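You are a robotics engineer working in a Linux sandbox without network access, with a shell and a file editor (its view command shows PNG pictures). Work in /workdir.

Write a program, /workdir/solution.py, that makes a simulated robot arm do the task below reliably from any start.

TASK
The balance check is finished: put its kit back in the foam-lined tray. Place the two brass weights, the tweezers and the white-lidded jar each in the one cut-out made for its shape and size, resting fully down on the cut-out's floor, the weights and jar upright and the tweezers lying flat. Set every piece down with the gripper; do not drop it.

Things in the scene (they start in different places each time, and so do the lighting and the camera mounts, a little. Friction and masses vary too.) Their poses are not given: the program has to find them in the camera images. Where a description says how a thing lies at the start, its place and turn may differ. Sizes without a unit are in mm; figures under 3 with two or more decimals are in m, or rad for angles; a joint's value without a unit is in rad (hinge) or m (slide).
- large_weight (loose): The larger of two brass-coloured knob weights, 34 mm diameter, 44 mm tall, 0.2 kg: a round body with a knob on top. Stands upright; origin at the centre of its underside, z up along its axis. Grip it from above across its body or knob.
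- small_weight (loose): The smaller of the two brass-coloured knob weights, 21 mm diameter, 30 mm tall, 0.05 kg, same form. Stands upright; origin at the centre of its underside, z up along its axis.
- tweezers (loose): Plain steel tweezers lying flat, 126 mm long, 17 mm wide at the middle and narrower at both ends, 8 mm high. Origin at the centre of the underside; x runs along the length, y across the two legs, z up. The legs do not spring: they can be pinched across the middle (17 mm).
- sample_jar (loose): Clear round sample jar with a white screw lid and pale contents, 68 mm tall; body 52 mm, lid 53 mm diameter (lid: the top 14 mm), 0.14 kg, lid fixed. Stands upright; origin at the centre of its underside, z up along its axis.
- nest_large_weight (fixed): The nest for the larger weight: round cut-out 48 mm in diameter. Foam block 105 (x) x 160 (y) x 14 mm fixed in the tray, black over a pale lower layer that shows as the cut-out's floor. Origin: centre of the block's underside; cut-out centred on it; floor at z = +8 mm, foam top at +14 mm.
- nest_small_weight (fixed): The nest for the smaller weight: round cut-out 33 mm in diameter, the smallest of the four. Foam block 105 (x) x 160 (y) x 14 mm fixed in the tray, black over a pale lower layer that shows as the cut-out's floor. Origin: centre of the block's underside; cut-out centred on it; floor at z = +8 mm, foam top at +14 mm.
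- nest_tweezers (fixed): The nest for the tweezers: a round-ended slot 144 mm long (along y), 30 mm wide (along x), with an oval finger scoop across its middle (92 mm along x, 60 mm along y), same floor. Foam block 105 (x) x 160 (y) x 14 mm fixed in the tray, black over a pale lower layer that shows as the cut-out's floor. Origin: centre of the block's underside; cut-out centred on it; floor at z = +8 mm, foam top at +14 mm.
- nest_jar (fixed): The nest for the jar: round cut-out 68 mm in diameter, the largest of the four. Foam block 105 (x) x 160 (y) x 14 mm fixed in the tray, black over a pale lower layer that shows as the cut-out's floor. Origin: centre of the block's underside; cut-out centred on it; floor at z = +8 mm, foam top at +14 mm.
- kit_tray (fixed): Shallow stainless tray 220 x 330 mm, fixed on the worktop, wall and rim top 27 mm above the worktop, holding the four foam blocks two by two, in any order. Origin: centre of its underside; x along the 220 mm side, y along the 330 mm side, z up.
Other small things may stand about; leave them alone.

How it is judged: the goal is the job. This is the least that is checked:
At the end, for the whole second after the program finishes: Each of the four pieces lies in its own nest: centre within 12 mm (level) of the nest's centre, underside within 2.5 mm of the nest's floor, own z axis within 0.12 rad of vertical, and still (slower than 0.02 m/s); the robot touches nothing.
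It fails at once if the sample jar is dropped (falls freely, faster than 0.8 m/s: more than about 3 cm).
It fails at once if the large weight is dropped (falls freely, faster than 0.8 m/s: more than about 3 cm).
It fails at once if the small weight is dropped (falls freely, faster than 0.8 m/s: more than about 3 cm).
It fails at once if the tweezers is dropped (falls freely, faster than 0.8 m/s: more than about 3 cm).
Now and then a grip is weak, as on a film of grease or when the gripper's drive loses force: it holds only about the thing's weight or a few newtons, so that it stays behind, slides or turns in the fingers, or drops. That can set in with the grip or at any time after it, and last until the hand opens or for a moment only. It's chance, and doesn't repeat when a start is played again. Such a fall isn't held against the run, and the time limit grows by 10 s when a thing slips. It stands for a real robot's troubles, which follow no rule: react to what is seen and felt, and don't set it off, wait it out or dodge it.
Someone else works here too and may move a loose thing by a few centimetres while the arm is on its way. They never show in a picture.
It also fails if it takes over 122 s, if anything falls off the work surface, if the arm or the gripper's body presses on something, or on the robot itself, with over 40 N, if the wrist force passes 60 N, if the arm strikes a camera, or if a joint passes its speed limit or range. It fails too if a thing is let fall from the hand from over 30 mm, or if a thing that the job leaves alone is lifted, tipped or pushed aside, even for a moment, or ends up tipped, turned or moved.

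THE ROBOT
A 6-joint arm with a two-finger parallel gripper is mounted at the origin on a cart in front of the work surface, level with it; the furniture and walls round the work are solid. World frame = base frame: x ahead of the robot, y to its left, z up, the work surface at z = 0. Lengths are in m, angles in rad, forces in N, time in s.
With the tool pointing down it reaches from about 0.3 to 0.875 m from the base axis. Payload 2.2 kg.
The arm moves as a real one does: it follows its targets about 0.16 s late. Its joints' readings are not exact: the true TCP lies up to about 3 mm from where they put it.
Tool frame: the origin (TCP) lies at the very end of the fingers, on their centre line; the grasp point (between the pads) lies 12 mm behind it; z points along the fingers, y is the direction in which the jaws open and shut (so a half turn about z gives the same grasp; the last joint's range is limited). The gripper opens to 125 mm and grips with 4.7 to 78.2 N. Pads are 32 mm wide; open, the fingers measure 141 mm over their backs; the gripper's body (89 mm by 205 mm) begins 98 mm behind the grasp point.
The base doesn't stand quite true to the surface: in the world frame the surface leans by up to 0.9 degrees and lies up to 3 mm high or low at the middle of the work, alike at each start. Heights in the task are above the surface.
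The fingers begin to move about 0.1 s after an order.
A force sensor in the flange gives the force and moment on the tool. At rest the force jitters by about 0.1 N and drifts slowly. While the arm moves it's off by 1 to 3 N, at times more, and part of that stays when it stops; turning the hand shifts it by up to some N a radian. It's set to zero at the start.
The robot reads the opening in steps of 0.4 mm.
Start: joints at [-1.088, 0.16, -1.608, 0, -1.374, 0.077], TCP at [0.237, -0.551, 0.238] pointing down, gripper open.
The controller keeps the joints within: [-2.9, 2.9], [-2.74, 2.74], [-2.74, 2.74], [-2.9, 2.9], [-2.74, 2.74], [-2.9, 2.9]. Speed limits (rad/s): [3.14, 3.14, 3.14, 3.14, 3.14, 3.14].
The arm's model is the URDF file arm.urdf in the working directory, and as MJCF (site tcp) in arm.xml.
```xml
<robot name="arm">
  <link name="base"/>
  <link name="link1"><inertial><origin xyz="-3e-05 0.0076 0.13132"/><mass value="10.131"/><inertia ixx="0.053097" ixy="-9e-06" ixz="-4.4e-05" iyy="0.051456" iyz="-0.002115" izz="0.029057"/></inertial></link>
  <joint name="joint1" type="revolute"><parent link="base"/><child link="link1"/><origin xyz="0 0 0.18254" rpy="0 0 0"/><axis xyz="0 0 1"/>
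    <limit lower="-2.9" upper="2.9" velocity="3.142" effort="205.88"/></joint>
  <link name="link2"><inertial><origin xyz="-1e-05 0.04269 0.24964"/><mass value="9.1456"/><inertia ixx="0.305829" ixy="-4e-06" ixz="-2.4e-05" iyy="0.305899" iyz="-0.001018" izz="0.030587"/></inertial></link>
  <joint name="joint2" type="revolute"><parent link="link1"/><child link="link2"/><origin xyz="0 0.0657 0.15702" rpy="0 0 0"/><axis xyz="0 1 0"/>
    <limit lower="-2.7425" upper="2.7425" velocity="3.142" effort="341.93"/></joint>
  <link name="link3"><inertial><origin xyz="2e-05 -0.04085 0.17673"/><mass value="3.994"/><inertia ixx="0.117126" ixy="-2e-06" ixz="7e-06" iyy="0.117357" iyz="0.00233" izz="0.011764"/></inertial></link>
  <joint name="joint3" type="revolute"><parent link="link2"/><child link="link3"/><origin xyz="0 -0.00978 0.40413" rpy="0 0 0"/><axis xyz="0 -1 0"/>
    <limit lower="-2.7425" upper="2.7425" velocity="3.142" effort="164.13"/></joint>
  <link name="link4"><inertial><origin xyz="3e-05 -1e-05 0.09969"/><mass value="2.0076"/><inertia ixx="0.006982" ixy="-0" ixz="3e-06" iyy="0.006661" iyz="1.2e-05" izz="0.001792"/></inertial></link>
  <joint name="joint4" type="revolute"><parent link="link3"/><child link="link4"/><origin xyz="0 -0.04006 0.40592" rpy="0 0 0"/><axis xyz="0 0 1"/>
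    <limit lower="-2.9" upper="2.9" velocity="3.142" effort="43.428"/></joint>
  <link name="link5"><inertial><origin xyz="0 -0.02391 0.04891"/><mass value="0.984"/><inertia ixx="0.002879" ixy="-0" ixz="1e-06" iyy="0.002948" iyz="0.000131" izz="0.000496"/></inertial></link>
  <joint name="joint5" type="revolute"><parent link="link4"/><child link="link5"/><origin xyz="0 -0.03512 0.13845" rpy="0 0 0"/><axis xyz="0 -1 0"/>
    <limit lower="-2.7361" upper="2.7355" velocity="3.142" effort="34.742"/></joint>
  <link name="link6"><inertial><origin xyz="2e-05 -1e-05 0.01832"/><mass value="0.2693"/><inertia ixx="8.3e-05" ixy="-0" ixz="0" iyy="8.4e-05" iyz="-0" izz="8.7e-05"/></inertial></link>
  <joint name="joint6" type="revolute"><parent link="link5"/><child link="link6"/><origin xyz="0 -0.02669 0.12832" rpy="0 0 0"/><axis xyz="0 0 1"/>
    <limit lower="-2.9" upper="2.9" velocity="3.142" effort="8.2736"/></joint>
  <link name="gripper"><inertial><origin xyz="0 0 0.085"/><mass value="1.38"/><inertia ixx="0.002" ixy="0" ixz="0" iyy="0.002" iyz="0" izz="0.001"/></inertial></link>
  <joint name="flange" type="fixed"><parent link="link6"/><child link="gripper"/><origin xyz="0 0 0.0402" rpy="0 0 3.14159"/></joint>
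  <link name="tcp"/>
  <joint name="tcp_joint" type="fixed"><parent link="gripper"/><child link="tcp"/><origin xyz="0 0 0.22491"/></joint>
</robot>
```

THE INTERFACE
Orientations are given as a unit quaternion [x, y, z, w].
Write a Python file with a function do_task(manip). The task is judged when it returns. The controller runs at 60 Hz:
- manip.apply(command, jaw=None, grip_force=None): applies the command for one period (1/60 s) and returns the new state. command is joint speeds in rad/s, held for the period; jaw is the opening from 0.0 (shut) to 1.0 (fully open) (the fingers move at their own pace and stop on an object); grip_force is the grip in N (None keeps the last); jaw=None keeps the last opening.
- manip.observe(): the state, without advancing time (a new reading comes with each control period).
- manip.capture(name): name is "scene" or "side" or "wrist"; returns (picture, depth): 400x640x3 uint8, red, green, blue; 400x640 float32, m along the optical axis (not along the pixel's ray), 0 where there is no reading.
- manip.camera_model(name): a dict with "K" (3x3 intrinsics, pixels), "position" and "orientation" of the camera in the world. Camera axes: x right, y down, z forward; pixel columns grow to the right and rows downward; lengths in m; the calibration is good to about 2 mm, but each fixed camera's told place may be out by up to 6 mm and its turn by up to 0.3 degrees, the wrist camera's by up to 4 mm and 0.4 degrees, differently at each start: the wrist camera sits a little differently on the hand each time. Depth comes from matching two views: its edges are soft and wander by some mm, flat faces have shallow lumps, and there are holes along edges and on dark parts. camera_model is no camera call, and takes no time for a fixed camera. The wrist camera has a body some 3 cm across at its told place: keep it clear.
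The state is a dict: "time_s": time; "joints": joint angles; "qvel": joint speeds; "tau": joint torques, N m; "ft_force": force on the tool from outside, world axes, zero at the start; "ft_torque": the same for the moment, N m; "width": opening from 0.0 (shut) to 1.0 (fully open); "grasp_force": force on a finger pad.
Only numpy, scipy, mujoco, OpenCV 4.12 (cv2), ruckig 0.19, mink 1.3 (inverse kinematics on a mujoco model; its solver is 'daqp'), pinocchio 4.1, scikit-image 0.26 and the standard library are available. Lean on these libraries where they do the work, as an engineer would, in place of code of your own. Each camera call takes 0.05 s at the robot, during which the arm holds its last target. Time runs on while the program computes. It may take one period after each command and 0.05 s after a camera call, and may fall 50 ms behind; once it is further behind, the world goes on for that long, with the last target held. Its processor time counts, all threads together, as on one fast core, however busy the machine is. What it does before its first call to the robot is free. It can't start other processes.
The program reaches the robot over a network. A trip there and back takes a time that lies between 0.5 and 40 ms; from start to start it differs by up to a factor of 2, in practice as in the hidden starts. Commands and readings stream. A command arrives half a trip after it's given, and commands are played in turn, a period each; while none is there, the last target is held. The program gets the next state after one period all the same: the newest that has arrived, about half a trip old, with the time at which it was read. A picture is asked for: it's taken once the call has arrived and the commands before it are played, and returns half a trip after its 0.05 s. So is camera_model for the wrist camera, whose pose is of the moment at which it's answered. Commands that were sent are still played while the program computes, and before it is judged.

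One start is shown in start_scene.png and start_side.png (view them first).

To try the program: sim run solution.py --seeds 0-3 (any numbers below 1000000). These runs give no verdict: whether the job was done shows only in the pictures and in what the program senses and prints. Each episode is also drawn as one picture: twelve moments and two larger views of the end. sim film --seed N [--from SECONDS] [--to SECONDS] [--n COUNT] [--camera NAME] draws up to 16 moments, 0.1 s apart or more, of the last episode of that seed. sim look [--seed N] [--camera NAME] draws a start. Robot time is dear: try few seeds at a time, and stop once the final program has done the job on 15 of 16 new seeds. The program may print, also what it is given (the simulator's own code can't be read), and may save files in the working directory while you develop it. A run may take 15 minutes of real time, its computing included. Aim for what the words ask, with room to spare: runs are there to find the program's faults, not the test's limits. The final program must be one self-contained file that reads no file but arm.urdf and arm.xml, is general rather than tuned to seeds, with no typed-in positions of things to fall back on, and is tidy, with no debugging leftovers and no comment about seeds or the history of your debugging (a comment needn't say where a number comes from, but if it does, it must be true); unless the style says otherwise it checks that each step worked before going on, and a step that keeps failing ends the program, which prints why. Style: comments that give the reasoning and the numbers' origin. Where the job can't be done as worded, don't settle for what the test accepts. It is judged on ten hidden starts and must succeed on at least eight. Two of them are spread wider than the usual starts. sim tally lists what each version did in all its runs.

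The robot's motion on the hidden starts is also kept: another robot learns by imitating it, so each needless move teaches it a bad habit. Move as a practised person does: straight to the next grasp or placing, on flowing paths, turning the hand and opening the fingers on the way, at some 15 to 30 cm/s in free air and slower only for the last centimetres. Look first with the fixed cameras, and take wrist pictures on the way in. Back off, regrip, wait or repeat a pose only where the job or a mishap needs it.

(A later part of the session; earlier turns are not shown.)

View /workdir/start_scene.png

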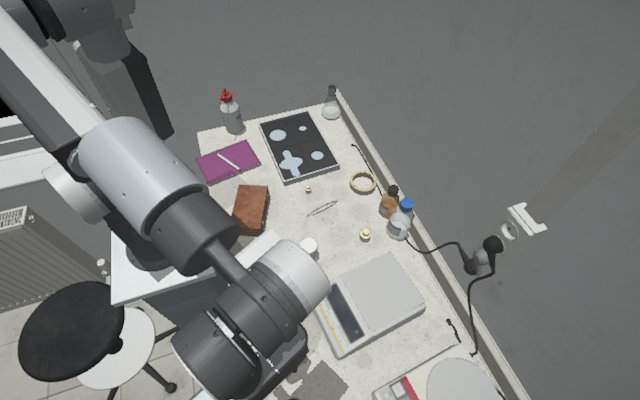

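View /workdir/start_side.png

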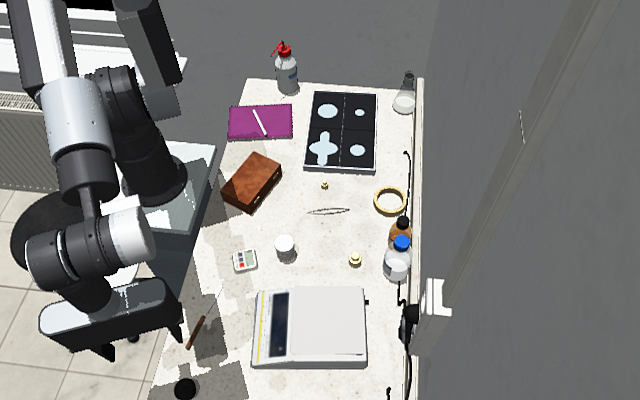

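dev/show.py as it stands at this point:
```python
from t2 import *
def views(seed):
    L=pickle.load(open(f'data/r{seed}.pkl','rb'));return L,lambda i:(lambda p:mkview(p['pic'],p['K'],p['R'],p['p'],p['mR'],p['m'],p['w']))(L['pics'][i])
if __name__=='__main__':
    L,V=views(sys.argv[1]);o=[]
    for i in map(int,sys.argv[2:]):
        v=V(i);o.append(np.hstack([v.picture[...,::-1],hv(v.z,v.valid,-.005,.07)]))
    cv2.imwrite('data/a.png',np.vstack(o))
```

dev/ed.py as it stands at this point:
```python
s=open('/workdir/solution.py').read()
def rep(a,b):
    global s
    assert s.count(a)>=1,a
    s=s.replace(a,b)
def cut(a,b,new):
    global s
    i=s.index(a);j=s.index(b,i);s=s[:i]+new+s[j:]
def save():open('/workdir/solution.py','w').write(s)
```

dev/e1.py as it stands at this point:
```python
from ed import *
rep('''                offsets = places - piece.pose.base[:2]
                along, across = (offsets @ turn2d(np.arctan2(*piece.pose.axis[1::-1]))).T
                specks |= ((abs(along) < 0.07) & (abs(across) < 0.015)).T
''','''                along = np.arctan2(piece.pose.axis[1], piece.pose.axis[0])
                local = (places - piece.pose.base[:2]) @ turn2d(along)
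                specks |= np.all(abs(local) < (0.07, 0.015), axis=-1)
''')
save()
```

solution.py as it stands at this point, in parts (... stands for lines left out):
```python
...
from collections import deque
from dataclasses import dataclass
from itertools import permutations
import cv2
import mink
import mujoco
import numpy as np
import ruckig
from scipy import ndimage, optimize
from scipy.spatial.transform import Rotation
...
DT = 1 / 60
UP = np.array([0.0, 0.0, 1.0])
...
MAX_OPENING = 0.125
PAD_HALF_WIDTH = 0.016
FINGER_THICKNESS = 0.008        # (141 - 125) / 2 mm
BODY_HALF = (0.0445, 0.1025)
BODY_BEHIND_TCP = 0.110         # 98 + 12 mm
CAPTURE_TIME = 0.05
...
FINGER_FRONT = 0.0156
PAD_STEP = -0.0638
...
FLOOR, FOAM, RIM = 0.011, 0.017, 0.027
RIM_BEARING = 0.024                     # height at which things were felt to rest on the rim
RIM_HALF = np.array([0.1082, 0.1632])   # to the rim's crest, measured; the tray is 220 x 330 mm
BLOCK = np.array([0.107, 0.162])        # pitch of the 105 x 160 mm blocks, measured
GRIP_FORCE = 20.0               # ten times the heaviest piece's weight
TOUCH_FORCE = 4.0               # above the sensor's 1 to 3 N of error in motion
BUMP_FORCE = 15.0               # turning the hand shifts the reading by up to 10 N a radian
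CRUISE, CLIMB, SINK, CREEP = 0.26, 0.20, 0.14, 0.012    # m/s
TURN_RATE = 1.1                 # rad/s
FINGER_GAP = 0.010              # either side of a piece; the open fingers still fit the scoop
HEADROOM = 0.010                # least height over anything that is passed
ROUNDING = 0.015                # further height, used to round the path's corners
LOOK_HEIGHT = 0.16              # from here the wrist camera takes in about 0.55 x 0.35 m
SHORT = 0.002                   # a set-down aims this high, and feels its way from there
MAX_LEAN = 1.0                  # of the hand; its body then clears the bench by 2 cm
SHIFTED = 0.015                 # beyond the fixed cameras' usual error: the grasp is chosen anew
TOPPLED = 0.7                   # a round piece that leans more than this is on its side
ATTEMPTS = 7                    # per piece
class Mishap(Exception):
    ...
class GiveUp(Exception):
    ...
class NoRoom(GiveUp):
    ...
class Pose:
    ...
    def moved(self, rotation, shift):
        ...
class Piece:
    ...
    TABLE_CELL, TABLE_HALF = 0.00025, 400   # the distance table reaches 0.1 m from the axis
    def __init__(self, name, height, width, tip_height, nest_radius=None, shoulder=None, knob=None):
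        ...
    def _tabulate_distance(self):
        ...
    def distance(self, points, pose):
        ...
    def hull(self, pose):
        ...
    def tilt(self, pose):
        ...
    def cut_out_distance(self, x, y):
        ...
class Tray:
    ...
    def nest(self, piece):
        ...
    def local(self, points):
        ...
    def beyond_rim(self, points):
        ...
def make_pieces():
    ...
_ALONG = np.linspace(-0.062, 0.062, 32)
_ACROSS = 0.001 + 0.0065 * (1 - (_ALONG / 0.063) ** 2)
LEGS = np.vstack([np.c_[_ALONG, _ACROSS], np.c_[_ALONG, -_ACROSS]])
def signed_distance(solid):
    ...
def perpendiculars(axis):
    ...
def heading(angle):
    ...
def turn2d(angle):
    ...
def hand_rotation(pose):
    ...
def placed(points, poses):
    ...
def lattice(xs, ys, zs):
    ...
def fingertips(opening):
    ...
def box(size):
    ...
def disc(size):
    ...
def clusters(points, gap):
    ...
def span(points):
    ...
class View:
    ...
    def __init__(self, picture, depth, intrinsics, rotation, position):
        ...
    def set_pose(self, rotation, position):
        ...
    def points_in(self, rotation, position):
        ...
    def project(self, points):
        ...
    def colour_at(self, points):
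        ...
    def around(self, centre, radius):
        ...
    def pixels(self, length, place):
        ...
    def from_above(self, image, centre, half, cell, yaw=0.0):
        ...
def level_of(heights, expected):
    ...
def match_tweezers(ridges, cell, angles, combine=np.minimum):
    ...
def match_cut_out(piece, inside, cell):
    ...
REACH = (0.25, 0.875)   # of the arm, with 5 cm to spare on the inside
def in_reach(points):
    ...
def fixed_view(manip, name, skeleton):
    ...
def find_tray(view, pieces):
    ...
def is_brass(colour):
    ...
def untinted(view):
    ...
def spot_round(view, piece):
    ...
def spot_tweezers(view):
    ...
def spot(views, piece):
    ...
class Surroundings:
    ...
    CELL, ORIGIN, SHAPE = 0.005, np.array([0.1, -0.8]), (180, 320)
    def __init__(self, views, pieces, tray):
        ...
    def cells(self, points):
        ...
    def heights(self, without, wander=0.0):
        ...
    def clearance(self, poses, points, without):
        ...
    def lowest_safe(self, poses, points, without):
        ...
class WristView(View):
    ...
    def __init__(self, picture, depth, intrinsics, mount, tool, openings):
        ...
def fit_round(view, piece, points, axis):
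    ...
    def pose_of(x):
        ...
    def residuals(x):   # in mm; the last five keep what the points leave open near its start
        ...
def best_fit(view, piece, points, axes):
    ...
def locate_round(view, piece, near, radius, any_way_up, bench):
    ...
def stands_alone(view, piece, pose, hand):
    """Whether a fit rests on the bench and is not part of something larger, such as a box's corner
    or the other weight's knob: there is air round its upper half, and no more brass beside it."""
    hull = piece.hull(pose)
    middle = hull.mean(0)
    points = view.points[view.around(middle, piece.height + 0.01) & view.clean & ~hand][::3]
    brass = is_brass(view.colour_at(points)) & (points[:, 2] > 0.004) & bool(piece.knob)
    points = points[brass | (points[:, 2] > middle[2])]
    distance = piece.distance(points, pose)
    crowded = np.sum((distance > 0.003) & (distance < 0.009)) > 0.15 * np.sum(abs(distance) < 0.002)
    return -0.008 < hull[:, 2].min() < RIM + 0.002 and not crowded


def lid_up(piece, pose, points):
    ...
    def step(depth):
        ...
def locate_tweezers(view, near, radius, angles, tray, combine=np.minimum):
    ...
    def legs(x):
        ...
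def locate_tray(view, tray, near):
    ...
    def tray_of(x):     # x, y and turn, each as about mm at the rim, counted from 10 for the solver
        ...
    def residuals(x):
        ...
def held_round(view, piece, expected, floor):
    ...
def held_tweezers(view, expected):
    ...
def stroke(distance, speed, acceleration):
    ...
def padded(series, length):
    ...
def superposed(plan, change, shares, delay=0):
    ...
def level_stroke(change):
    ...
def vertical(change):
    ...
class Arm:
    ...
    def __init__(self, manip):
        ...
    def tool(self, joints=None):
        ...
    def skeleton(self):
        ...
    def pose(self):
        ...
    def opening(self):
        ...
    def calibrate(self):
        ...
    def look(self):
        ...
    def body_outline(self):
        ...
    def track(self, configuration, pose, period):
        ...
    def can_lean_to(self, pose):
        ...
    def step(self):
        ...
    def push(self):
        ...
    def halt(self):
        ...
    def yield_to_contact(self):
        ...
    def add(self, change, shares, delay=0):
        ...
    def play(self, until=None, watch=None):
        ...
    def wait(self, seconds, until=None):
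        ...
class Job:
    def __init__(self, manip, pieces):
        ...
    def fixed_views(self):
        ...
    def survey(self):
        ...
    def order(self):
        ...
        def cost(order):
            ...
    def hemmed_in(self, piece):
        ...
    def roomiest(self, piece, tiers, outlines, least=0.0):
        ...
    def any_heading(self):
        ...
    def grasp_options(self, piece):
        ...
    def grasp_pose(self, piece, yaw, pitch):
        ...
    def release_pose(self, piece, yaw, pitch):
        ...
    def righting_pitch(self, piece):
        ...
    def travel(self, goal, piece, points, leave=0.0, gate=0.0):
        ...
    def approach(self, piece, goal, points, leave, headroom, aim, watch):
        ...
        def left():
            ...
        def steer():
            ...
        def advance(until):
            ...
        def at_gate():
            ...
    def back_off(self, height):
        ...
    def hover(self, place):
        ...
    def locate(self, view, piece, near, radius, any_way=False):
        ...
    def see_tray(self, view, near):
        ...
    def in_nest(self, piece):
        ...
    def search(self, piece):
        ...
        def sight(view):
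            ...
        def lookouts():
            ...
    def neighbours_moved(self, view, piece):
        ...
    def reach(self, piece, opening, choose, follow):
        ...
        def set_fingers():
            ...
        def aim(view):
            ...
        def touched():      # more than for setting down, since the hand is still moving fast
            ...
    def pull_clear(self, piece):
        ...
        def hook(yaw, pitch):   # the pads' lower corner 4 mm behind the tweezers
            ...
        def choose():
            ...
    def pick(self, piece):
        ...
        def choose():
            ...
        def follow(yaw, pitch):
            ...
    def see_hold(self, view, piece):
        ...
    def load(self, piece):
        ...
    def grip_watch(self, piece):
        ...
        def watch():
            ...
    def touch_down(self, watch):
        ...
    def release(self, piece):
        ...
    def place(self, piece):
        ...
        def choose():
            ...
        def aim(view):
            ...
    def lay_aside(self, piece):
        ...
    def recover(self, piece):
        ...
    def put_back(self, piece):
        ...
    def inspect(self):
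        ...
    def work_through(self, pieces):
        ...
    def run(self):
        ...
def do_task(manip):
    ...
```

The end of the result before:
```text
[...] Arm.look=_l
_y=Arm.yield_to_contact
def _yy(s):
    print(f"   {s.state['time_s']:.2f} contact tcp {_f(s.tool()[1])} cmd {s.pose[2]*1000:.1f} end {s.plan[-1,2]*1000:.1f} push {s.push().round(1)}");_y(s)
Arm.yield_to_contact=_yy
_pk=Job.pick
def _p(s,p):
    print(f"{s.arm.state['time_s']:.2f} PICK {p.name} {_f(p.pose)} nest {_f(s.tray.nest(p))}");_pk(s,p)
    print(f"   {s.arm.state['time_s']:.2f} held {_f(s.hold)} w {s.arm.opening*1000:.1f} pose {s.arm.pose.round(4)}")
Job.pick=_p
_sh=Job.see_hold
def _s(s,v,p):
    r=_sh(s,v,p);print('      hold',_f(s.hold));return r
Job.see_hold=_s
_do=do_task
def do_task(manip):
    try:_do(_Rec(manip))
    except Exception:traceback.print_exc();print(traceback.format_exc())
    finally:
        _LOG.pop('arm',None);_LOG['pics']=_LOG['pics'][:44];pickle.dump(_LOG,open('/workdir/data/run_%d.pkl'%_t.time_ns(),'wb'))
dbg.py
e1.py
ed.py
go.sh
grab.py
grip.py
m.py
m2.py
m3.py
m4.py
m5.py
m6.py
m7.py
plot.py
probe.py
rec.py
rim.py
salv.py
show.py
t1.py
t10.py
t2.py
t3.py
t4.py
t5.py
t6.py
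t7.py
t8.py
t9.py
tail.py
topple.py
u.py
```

```bash
cd /workdir; cat > dev/t11.py <<'E'
from show import *
L=pickle.load(open(f'data/r{sys.argv[1]}.pkl','rb'))
d=dict(state=L['steps'][0][0]);d0=pickle.load(open('data/s0.pkl','rb'));d['state']=d0['state']
for n in('side','scene'):d[n]=(L[n],L['models'][n])
p=L['pics'][0];d['wrist']=((p['pic'][0],np.float32(p['pic'][1])/20000),L['models']['wrist'])
pickle.dump(d,open(f'data/s{sys.argv[1]}.pkl','wb'))
J=S.Job(M(sys.argv[1]),S.make_pieces());J.survey()
for v in J.fixed_views():print(S.spot_tweezers(v))
print(J.pieces[3].pose,J.pieces[3].sure)
cv2.imwrite('data/a.png',np.hstack([cv2.resize(v.picture[80:350,190:470,::-1],None,fx=3,fy=3) for v in J.fixed_views()]))
E
python dev/t11.py 300; cat dev/t7.py
```

View /workdir/data/a.png

```text
(0.17837238311767578, Pose(base=array([0.7605, 0.232 , 0.    ]), axis=array([-0.10452846,  0.9945219 ,  0.        ])))
(0.13646946847438812, Pose(base=array([0.7485, 0.15  , 0.    ]), axis=array([0.2419219 , 0.97029573, 0.        ])))
Pose(base=array([0.7605, 0.232 , 0.    ]), axis=array([-0.10452846,  0.9945219 ,  0.        ])) False
from t6 import *
import glob,re
# fixed-camera detection on every saved start
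ref={}
srcs=[(k,M(k)) for k in range(36)]+[(int(re.findall(r'\d+',f)[0]),MR(int(re.findall(r'\d+',f)[0]))) for f in sorted(glob.glob('data/r[0-9]*.pkl'))]
for k,m in srcs:
    J=S.Job(m,S.make_pieces());t=time.process_time();J.survey();t=time.process_time()-t;V=J.fixed_views();o=f'{k} {t:.2f}'
    for p in J.pieces:
        f=[S.spot_round(v,p) if p.round else S.spot_tweezers(v) for v in V]
        o+=' | '+' '.join('  --' if a is None else '%.2f'%a[0] for a in f)+(' d%3.0f'%(1000*np.linalg.norm(f[0][1].base-f[1][1].base)) if all(f) else '     ')+(' ' if p.sure else '?')
        if p.pose is not None and np.linalg.norm(ref.setdefault((k,p.name),p.pose.base)-p.pose.base)>.025:o+=' DIFF'
    print(o)
```

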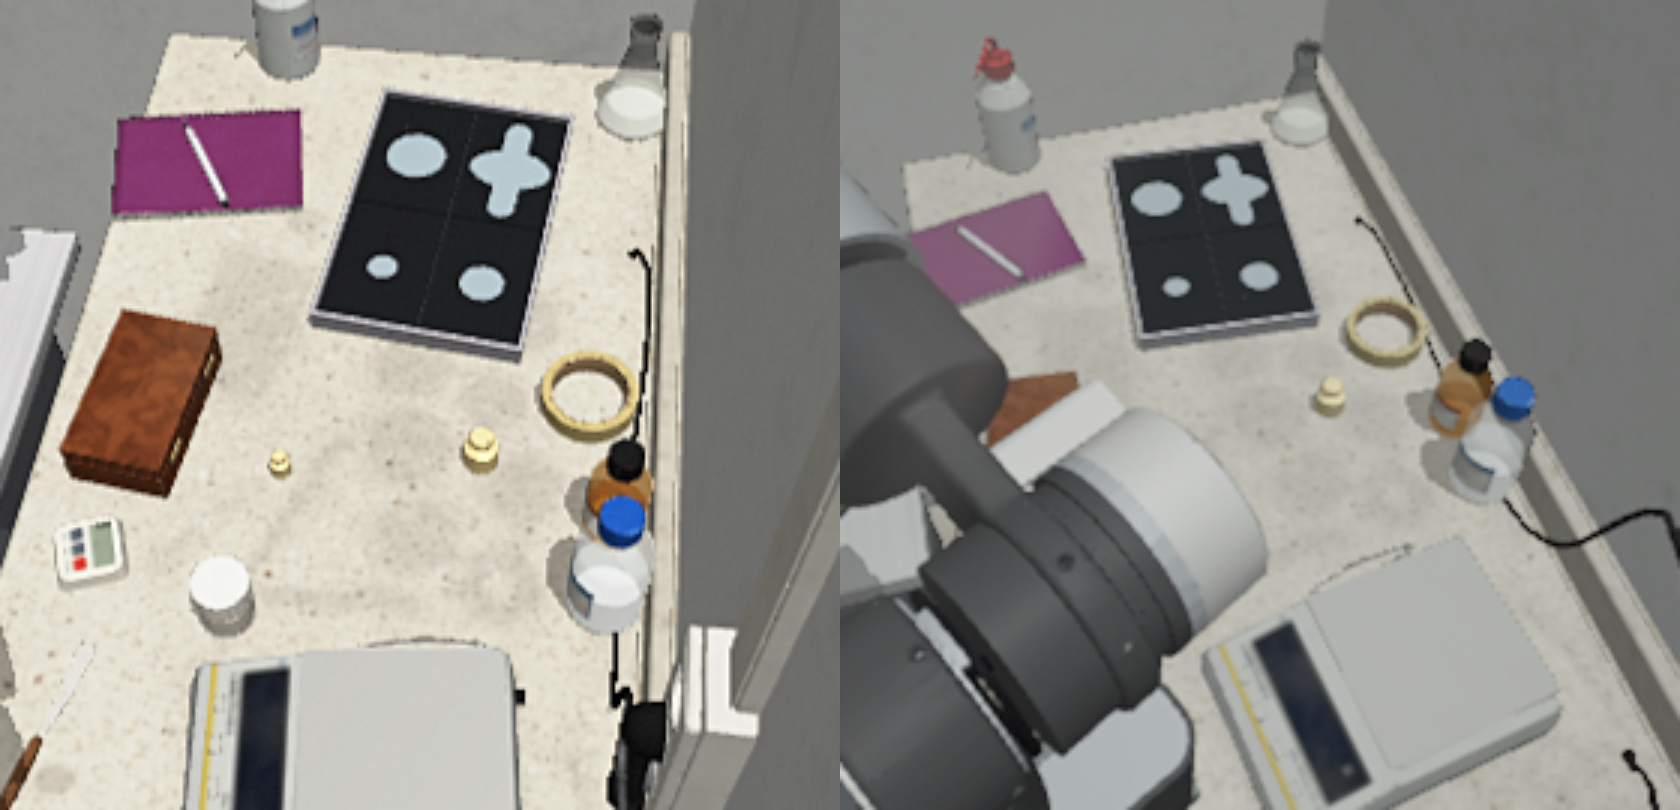

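```bash
cd /workdir; cat dev/t6.py; python dev/show.py 301 20 23; cat > dev/t12.py <<'E'
from t6 import *
import glob,re
srcs=[(k,M(k)) for k in range(36)]+[(int(re.findall(r'\d+',f)[0]),MR(int(re.findall(r'\d+',f)[0]))) for f in sorted(glob.glob('data/r[0-9]*.pkl'))]
T=[];F=[]
for k,m in srcs:
    J=S.Job(m,S.make_pieces());J.survey();P=J.pieces[3];t=[];f=[]
    for v in J.fixed_views():
        t.append(S.spot_tweezers(v)[0])
        if P.sure:v.valid=v.valid&~v.around(P.pose.base,.075)
        f.append(S.spot_tweezers(v)[0])
    T.append(max(t));F.append(max(f))
print(np.sort(T).round(2));print(np.sort(F).round(2))
E
python dev/t12.py
```

View /workdir/data/a.png

```text
from show import *
class MR:
    def __init__(s,k):s.L=pickle.load(open(f'data/r{k}.pkl','rb'));s.m=M(0)
    def observe(s):return s.m.observe()
    def capture(s,n):return s.L[n] if n!='wrist' else s.m.capture(n)
    def camera_model(s,n):return s.L['models'][n] if n!='wrist' else s.m.camera_model(n)
if __name__=='__main__':
  o=[]
  for k in (2,20):
    J=S.Job(MR(k),S.make_pieces());V=J.fixed_views()
    for p in J.pieces:
        print(k,p.name,[f and (round(f[0],2),f[1].base.round(3)) for f in [S.spot_round(v,p) if p.round else S.spot_tweezers(v) for v in V]])
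    o.append(np.hstack([cv2.resize(v.picture[90:300,170:450,::-1],None,fx=3,fy=3,interpolation=cv2.INTER_NEAREST) for v in V]))
  cv2.imwrite('data/a.png',np.vstack(o))
[0.18 0.26 0.27 0.31 0.32 0.34 0.35 0.4  0.44 0.46 0.47 0.48 0.49 0.5
 0.54 0.6  0.6  0.61 0.61 0.61 0.62 0.62 0.62 0.65 0.65 0.65 0.65 0.66
 0.67 0.68 0.68 0.69 0.69 0.69 0.69 0.7  0.7  0.71 0.71 0.71 0.71 0.71
 0.72 0.72 0.72 0.73 0.74 0.75 0.76 0.79]
[0.12 0.12 0.13 0.13 0.13 0.13 0.14 0.14 0.14 0.14 0.14 0.14 0.14 0.14
 0.14 0.15 0.15 0.15 0.15 0.15 0.15 0.15 0.16 0.16 0.16 0.16 0.16 0.16
 0.16 0.16 0.16 0.16 0.16 0.16 0.16 0.17 0.17 0.17 0.17 0.17 0.17 0.18
 0.18 0.18 0.18 0.19 0.21 0.22 0.22 0.33]
```

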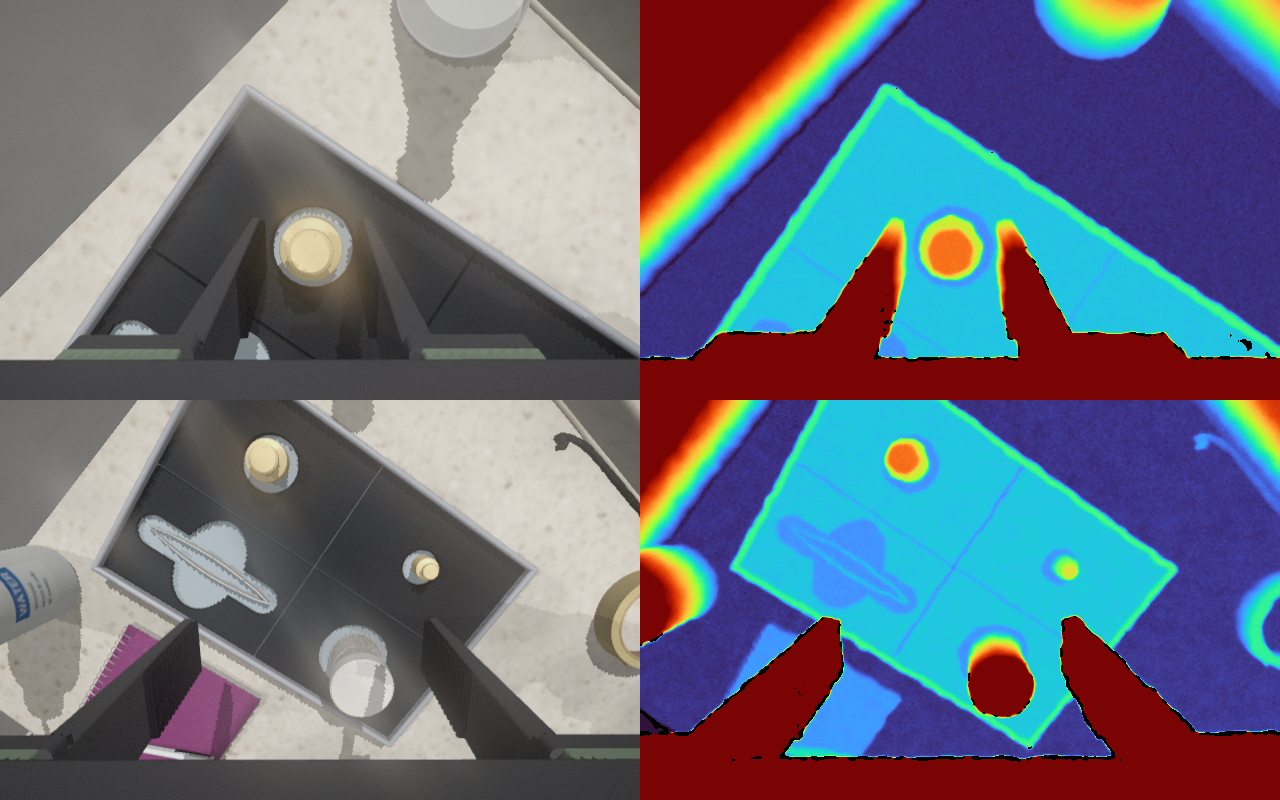

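```bash
cd /workdir; cat > dev/t13.py <<'E'
from t6 import *
L,V=views(301);J=S.Job(MR(301),S.make_pieces());J.survey();P=J.pieces[0]
fr=S.fit_round
def f(view,piece,points,axis):
    r=fr(view,piece,points,axis);d=piece.distance(points,r[1]);print('  fit',len(points),round(S.span(points),4),round(r[0],2),r[1].base.round(4),r[1].axis.round(2),np.mean(abs(d)<.0018).round(2),np.percentile(d,[5,25,50,75,95]).round(4),np.percentile(points[:,2],[5,25,50,75,95]).round(4));return r
S.fit_round=f
sa=S.stands_alone
def g(*a):
    r=sa(*a);print('  alone',r);return r
S.stands_alone=g
cl=S.clusters
def c(p,gap):
    r=cl(p,gap);print('  cl',[(len(g),round(S.span(g),4)) for g in r]);return r
S.clusters=c
for i in (20,21,22,23):
    print(i,J.locate(V(i),P,np.array([.569,.361,.009]),.02))
E
python dev/t13.py
```

```text
  cl [(2264, 0.0329)]
  fit 2264 0.0329 1.0 [0.5695 0.3635 0.0088] [-0.01 -0.01  1.  ] 0.99 [-0.0009 -0.0003  0.      0.0003  0.001 ] [0.0363 0.0376 0.0525 0.0529 0.0532]
  alone False
20 None
  cl [(2289, 0.0328)]
  fit 2289 0.0328 0.99 [0.5698 0.3632 0.0088] [-0.01  0.01  1.  ] 0.99 [-0.0009 -0.0003  0.      0.0003  0.0009] [0.0362 0.0376 0.0525 0.053  0.0533]
  alone False
21 None
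  cl [(617, 0.0314)]
  fit 617 0.0314 0.93 [0.5698 0.3615 0.009 ] [-0.01  0.02  1.  ] 0.93 [-0.0015 -0.0006  0.      0.0005  0.0017] [0.0341 0.0382 0.0486 0.0528 0.0535]
  alone True
22 Pose(base=array([0.56977266, 0.36153464, 0.00897184]), axis=array([-0.00999585,  0.02093113,  0.99973095]))
  cl [(1160, 0.0325)]
  fit 1160 0.0325 0.97 [0.5692 0.3615 0.009 ] [0.01 0.   1.  ] 0.97 [-0.0013 -0.0005  0.      0.0004  0.0015] [0.0349 0.0379 0.0517 0.053  0.0535]
  alone False
23 None
```

```bash
cd /workdir; grep -H "None" data/out_*.txt | grep -v "out_8\|out_12" | head -40; grep -h -A1 "contact" data/out_*.txt | grep -B1 "small weight" | grep -v "^--" | head -60; grep -n "def spot" -A16 solution.py | tail -18
```

```text
data/out_1.txt:       11.95 #10 locate_round ['small weight'] None 24ms
data/out_1.txt:       19.69 #18 locate_tweezers [] None 13ms
data/out_1.txt:       19.69 #18 locate_tweezers [] None 44ms
data/out_1.txt:       23.02 #21 locate_held ['tweezers'] None 4ms
data/out_1.txt:       23.42 #22 locate_held ['tweezers'] None 4ms
data/out_1.txt:       25.68 #24 locate_round ['large weight'] None 10ms
data/out_1.txt:       25.68 #24 locate_round ['jar'] None 28ms
data/out_101.txt:       2.47 #1 locate_tweezers [] None 28ms
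data/out_101.txt:       2.47 #1 locate_tweezers [] None 83ms
data/out_101.txt:       18.27 #13 locate_tray [] None 2ms
data/out_102.txt:       5.11 #3 locate_tray [] None 4ms
data/out_102.txt:       5.62 #4 locate_tray [] None 4ms
data/out_104.txt:       2.63 #2 locate_round ['large weight'] None 32ms
data/out_105.txt:       2.60 #1 locate_tweezers [] None 32ms
data/out_105.txt:       2.60 #1 locate_tweezers [] None 64ms
data/out_2.txt:       15.68 #11 locate_round ['large weight'] None 8ms
data/out_20.txt:       2.20 #1 locate_tweezers [] None 36ms
data/out_20.txt:       2.20 #1 locate_tweezers [] None 68ms
data/out_20.txt:       29.10 #21 locate_round ['small weight'] None 8ms
data/out_20.txt:       29.10 #21 locate_round ['jar'] None 24ms
data/out_301.txt:       2.05 #1 locate_round ['small weight'] None 8ms
data/out_301.txt:       26.38 #20 locate_round ['large weight'] None 16ms
data/out_301.txt:       26.45 #21 locate_round ['large weight'] None 32ms
data/out_301.txt:       30.16 #23 locate_round ['large weight'] None 24ms
data/out_35.txt:       22.59 #14 locate_tray [] None 4ms
data/out_35.txt:       22.84 #15 locate_tray [] None 4ms
data/out_35.txt:       27.44 #24 locate_round ['small weight'] None 7ms
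data/out_35.txt:       33.00 #29 locate_round ['small weight'] None 8ms
       11.70 contact tcp [517.2 302.3  18.8] cmd 15.6 end 13.8 push [-1.2 -1.1  4.3]
       11.95 #10 locate_round ['small weight'] None 24ms
       18.72 contact tcp [493.5 152.3  20. ] cmd 17.0 end 12.0 push [-1.1  0.3  4.6]
       19.09 #15 locate_round ['small weight'] [494.  152.4   9.8] ax [-0.01  0.01  1.  ] 24ms
       28.08 contact tcp [496.9 355.6  18.7] cmd 15.6 end 10.7 push [-1.8 -0.5  4.6]
       28.47 #23 locate_round ['small weight'] [497.8 357.6   9.1] ax [ 0.   -0.05  1.  ] 23ms
       28.74 contact tcp [479.1 106.6  19.1] cmd 16.4 end 10.4 push [-0.4 -0.1  5. ]
       29.12 #24 locate_round ['small weight'] [479.6 108.4  10. ] ax [0.01 0.04 1.  ] 24ms
       13.72 contact tcp [624.3 179.6  18.9] cmd 15.6 end 9.8 push [-0.3 -0.5  4.4]
       14.10 #10 locate_round ['small weight'] [624.2 182.1   9.3] ax [-0.01 -0.03  1.  ] 26ms
       6.80 contact tcp [510.3 289.6  18.3] cmd 15.0 end 10.2 push [-0.8 -0.4  4.2]
       7.17 #5 locate_round ['small weight'] [510.  291.9   8.7] ax [-0.01 -0.04  1.  ] 23ms
       11.81 contact tcp [489.4 359.7  18.2] cmd 15.2 end 10.9 push [-0.6 -0.   4.6]
       12.19 #10 locate_round ['small weight'] [489.6 360.4   8.9] ax [ 0. -0.  1.] 25ms
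       39.90 contact tcp [494.3 172.4  24.9] cmd 21.8 end 19.0 push [-1.  -0.3  5.6]
    LEFT small weight [-0.0325 -0.081 ]
       45.77 contact tcp [492.8 333.1  21.1] cmd 17.8 end 10.0 push [-0.8 -1.7  4.5]
       46.16 #30 locate_round ['small weight'] [491.8 333.6   8.7] ax [0.02 0.02 1.  ] 24ms
       25.69 contact tcp [606.4 306.3  19.4] cmd 16.8 end 12.7 push [ 0.2 -0.1  4.3]
       26.07 #20 locate_round ['small weight'] [604.9 307.5   9.6] ax [ 0.03 -0.03  1.  ] 24ms
       27.43 contact tcp [502.7 360.5  17. ] cmd 14.1 end 9.1 push [-0.9 -0.3  4.2]
       27.80 #20 locate_round ['small weight'] [503.5 361.9   8.7] ax [-0.03 -0.01  1.  ] 24ms
       6.26 contact tcp [481.5 172.   18.1] cmd 14.8 end 10.1 push [-0.3 -0.4  4.3]
       6.64 #5 locate_round ['small weight'] [480.6 172.7   9.6] ax [0.03 0.   1.  ] 24ms
       12.92 contact tcp [492.8 138.4  17.7] cmd 14.6 end 8.8 push [-1.7 -0.7  5.4]
       13.30 #10 locate_round ['small weight'] [492.  140.9   9.3] ax [ 0.01 -0.01  1.  ] 24ms
       6.38 contact tcp [599.7 198.   19.4] cmd 15.8 end 10.4 push [-0.7 -0.5  4. ]
       6.75 #5 locate_round ['small weight'] [599.9 200.5   9.6] ax [-0.02 -0.03  1.  ] 20ms
       31.28 contact tcp [547.1 135.7  20.7] cmd 17.0 end 12.2 push [-0.3  0.1  6. ]
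       31.67 #28 locate_round ['small weight'] [548.2 135.3   9.6] ax [-0.03  0.04  1.  ] 20ms
       6.21 contact tcp [ 396.1 -259.3   13.8] cmd 10.2 end 6.9 push [-0.3  3.1  5.1]
    TOPPLED small weight
       15.21 contact tcp [601.3 316.   25. ] cmd 22.7 end 14.6 push [-0.8 -2.6  4.2]
       15.59 #9 locate_round ['small weight'] [602.9 320.8   8.8] ax [-0.02 -0.03  1.  ] 24ms
485-
486:def spot(views, piece):
487-    """A piece's pose from the fixed camera that shows it best, or None, and whether it is sure."""
488-    found = []
489-    for view in views:
490-        sighting = spot_round(view, piece) if piece.round else spot_tweezers(view)
491-        if sighting is not None and sighting[0] > 0.17:     # stains and shadows score up to this
492-            found.append(sighting)
493-            if sighting[0] > (0.8 if piece.round else 0.4):
494-                return sighting[1], True
495-    if not found:
496-        return None, False
497-    agree = len(found) == 2 and np.linalg.norm(found[0][1].base - found[1][1].base) < 0.03
498-    score, pose = max(found, key=lambda sighting: sighting[0])
499-    return pose, agree or score > (0.55 if piece.round else 0.3)
500-
501-
502-class Surroundings:
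```

```bash
cd /workdir; cat > dev/e1.py <<'E'
from ed import *
rep('''    brass = is_brass(view.colour_at(points)) & (points[:, 2] > 0.004) & bool(piece.knob)
''','''    raised = points[:, 2] > hull[:, 2].min() + 0.009    # over the foam, which a glare tints brassy
    brass = is_brass(view.colour_at(points)) & raised & bool(piece.knob)
''')
save()
E
(cd dev; python e1.py); cat > dev/t14.py <<'E'
from t6 import *
import glob,re
fr=S.fit_round;log=[]
def f(view,piece,points,axis):
    r=fr(view,piece,points,axis);log.append(f'n{len(points)} span{S.span(points)/piece.width:.2f} q{r[0]:.2f} tilt{piece.tilt(r[1]):.2f} z{r[1].base[2]*1000:.1f}');return r
S.fit_round=f
sa=S.stands_alone
def g(view,piece,pose,hand):
    hull=piece.hull(pose);middle=hull.mean(0)
    points = view.points[view.around(middle, piece.height + 0.01) & view.clean & ~hand][::3]
    o=''
    for h in(.004,hull[:,2].min()+.009):
        p=points[(S.is_brass(view.colour_at(points))&(points[:,2]>h)&bool(piece.knob))|(points[:,2]>middle[2])];d=piece.distance(p,pose)
        o+=' %.2f'%(np.sum((d>.003)&(d<.009))/np.sum(abs(d)<.002))
    log.append('crowd'+o);return sa(view,piece,pose,hand)
S.stands_alone=g
for fn in sorted(glob.glob('data/out_*.txt')):
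    k=int(re.findall(r'\d+',fn)[0])
    try:L,V=views(k);J=S.Job(MR(k),S.make_pieces());J.survey()
    except Exception as e:continue
    ls=open(fn).read().split('\n')
    for a,b in zip(ls,ls[1:]):
        m=re.search(r"#(\d+) locate_round \['(.*weight)'\]",b)
        if 'contact' in a and m and int(m[1])<44:
            P=next(p for p in J.pieces if p.name==m[2]);log.clear();r=J.locate(V(int(m[1])),P,J.tray.nest(P),.02);print(k,m[1],P.name,r is not None,*log)
E
python dev/t14.py | sort -k3
```

```text
301 20 large weight True n2262 span0.95 q0.99 tilt0.01 z8.8 crowd 0.38 0.00
35 5 large weight True n2916 span0.99 q1.00 tilt0.01 z9.1 crowd 0.00 0.00
102 19 large weight True n2940 span1.00 q1.00 tilt0.01 z10.2 crowd 0.00 0.00
2 15 large weight True n3039 span0.99 q1.00 tilt0.02 z10.1 crowd 0.00 0.00
200 15 large weight True n3079 span0.98 q1.00 tilt0.01 z9.2 crowd 0.00 0.00
1 5 large weight True n3105 span0.96 q1.00 tilt0.01 z10.1 crowd 0.02 0.00
104 20 large weight True n3120 span0.95 q1.00 tilt0.00 z9.1 crowd 0.00 0.00
101 18 large weight True n3129 span0.96 q1.00 tilt0.00 z9.4 crowd 0.01 0.00
100 20 large weight True n3136 span0.95 q1.00 tilt0.01 z9.6 crowd 0.03 0.00
103 21 large weight True n3149 span0.96 q0.99 tilt0.01 z8.7 crowd 0.01 0.00
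20 10 large weight True n3154 span0.98 q1.00 tilt0.01 z8.8 crowd 0.03 0.00
105 20 large weight True n3157 span0.99 q1.00 tilt0.00 z9.1 crowd 0.01 0.00
300 15 large weight True n3193 span0.97 q1.00 tilt0.02 z9.6 crowd 0.11 0.00
102 24 small weight True n1005 span0.91 q1.00 tilt0.05 z10.0 crowd 0.01 0.00
101 23 small weight True n1022 span0.91 q1.00 tilt0.05 z9.1 crowd 0.01 0.00
301 5 small weight True n1029 span0.89 q1.00 tilt0.04 z9.6 crowd 0.01 0.00
35 28 small weight True n1030 span0.91 q1.00 tilt0.06 z9.7 crowd 0.02 0.00
200 5 small weight True n1036 span0.94 q1.00 tilt0.03 z9.6 crowd 0.00 0.00
2 20 small weight True n1056 span0.92 q1.00 tilt0.05 z9.6 crowd 0.01 0.00
1 10 small weight True n1062 span0.93 q1.00 tilt0.01 z9.3 crowd 0.01 0.00
104 5 small weight True n1072 span0.94 q1.00 tilt0.04 z8.8 crowd 0.01 0.00
103 10 small weight True n1078 span0.94 q1.00 tilt0.03 z9.3 crowd 0.04 0.00
300 10 small weight True n1087 span0.94 q1.00 tilt0.01 z9.4 crowd 0.23 0.00
105 10 small weight True n1096 span0.95 q1.00 tilt0.01 z8.9 crowd 0.01 0.00
12 30 small weight True n1124 span0.92 q1.00 tilt0.02 z8.8 crowd 0.00 0.00
100 15 small weight True n1129 span0.94 q1.00 tilt0.03 z9.8 crowd 0.04 0.00
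20 20 small weight True n1140 span0.93 q1.00 tilt0.01 z8.7 crowd 0.19 0.00
```

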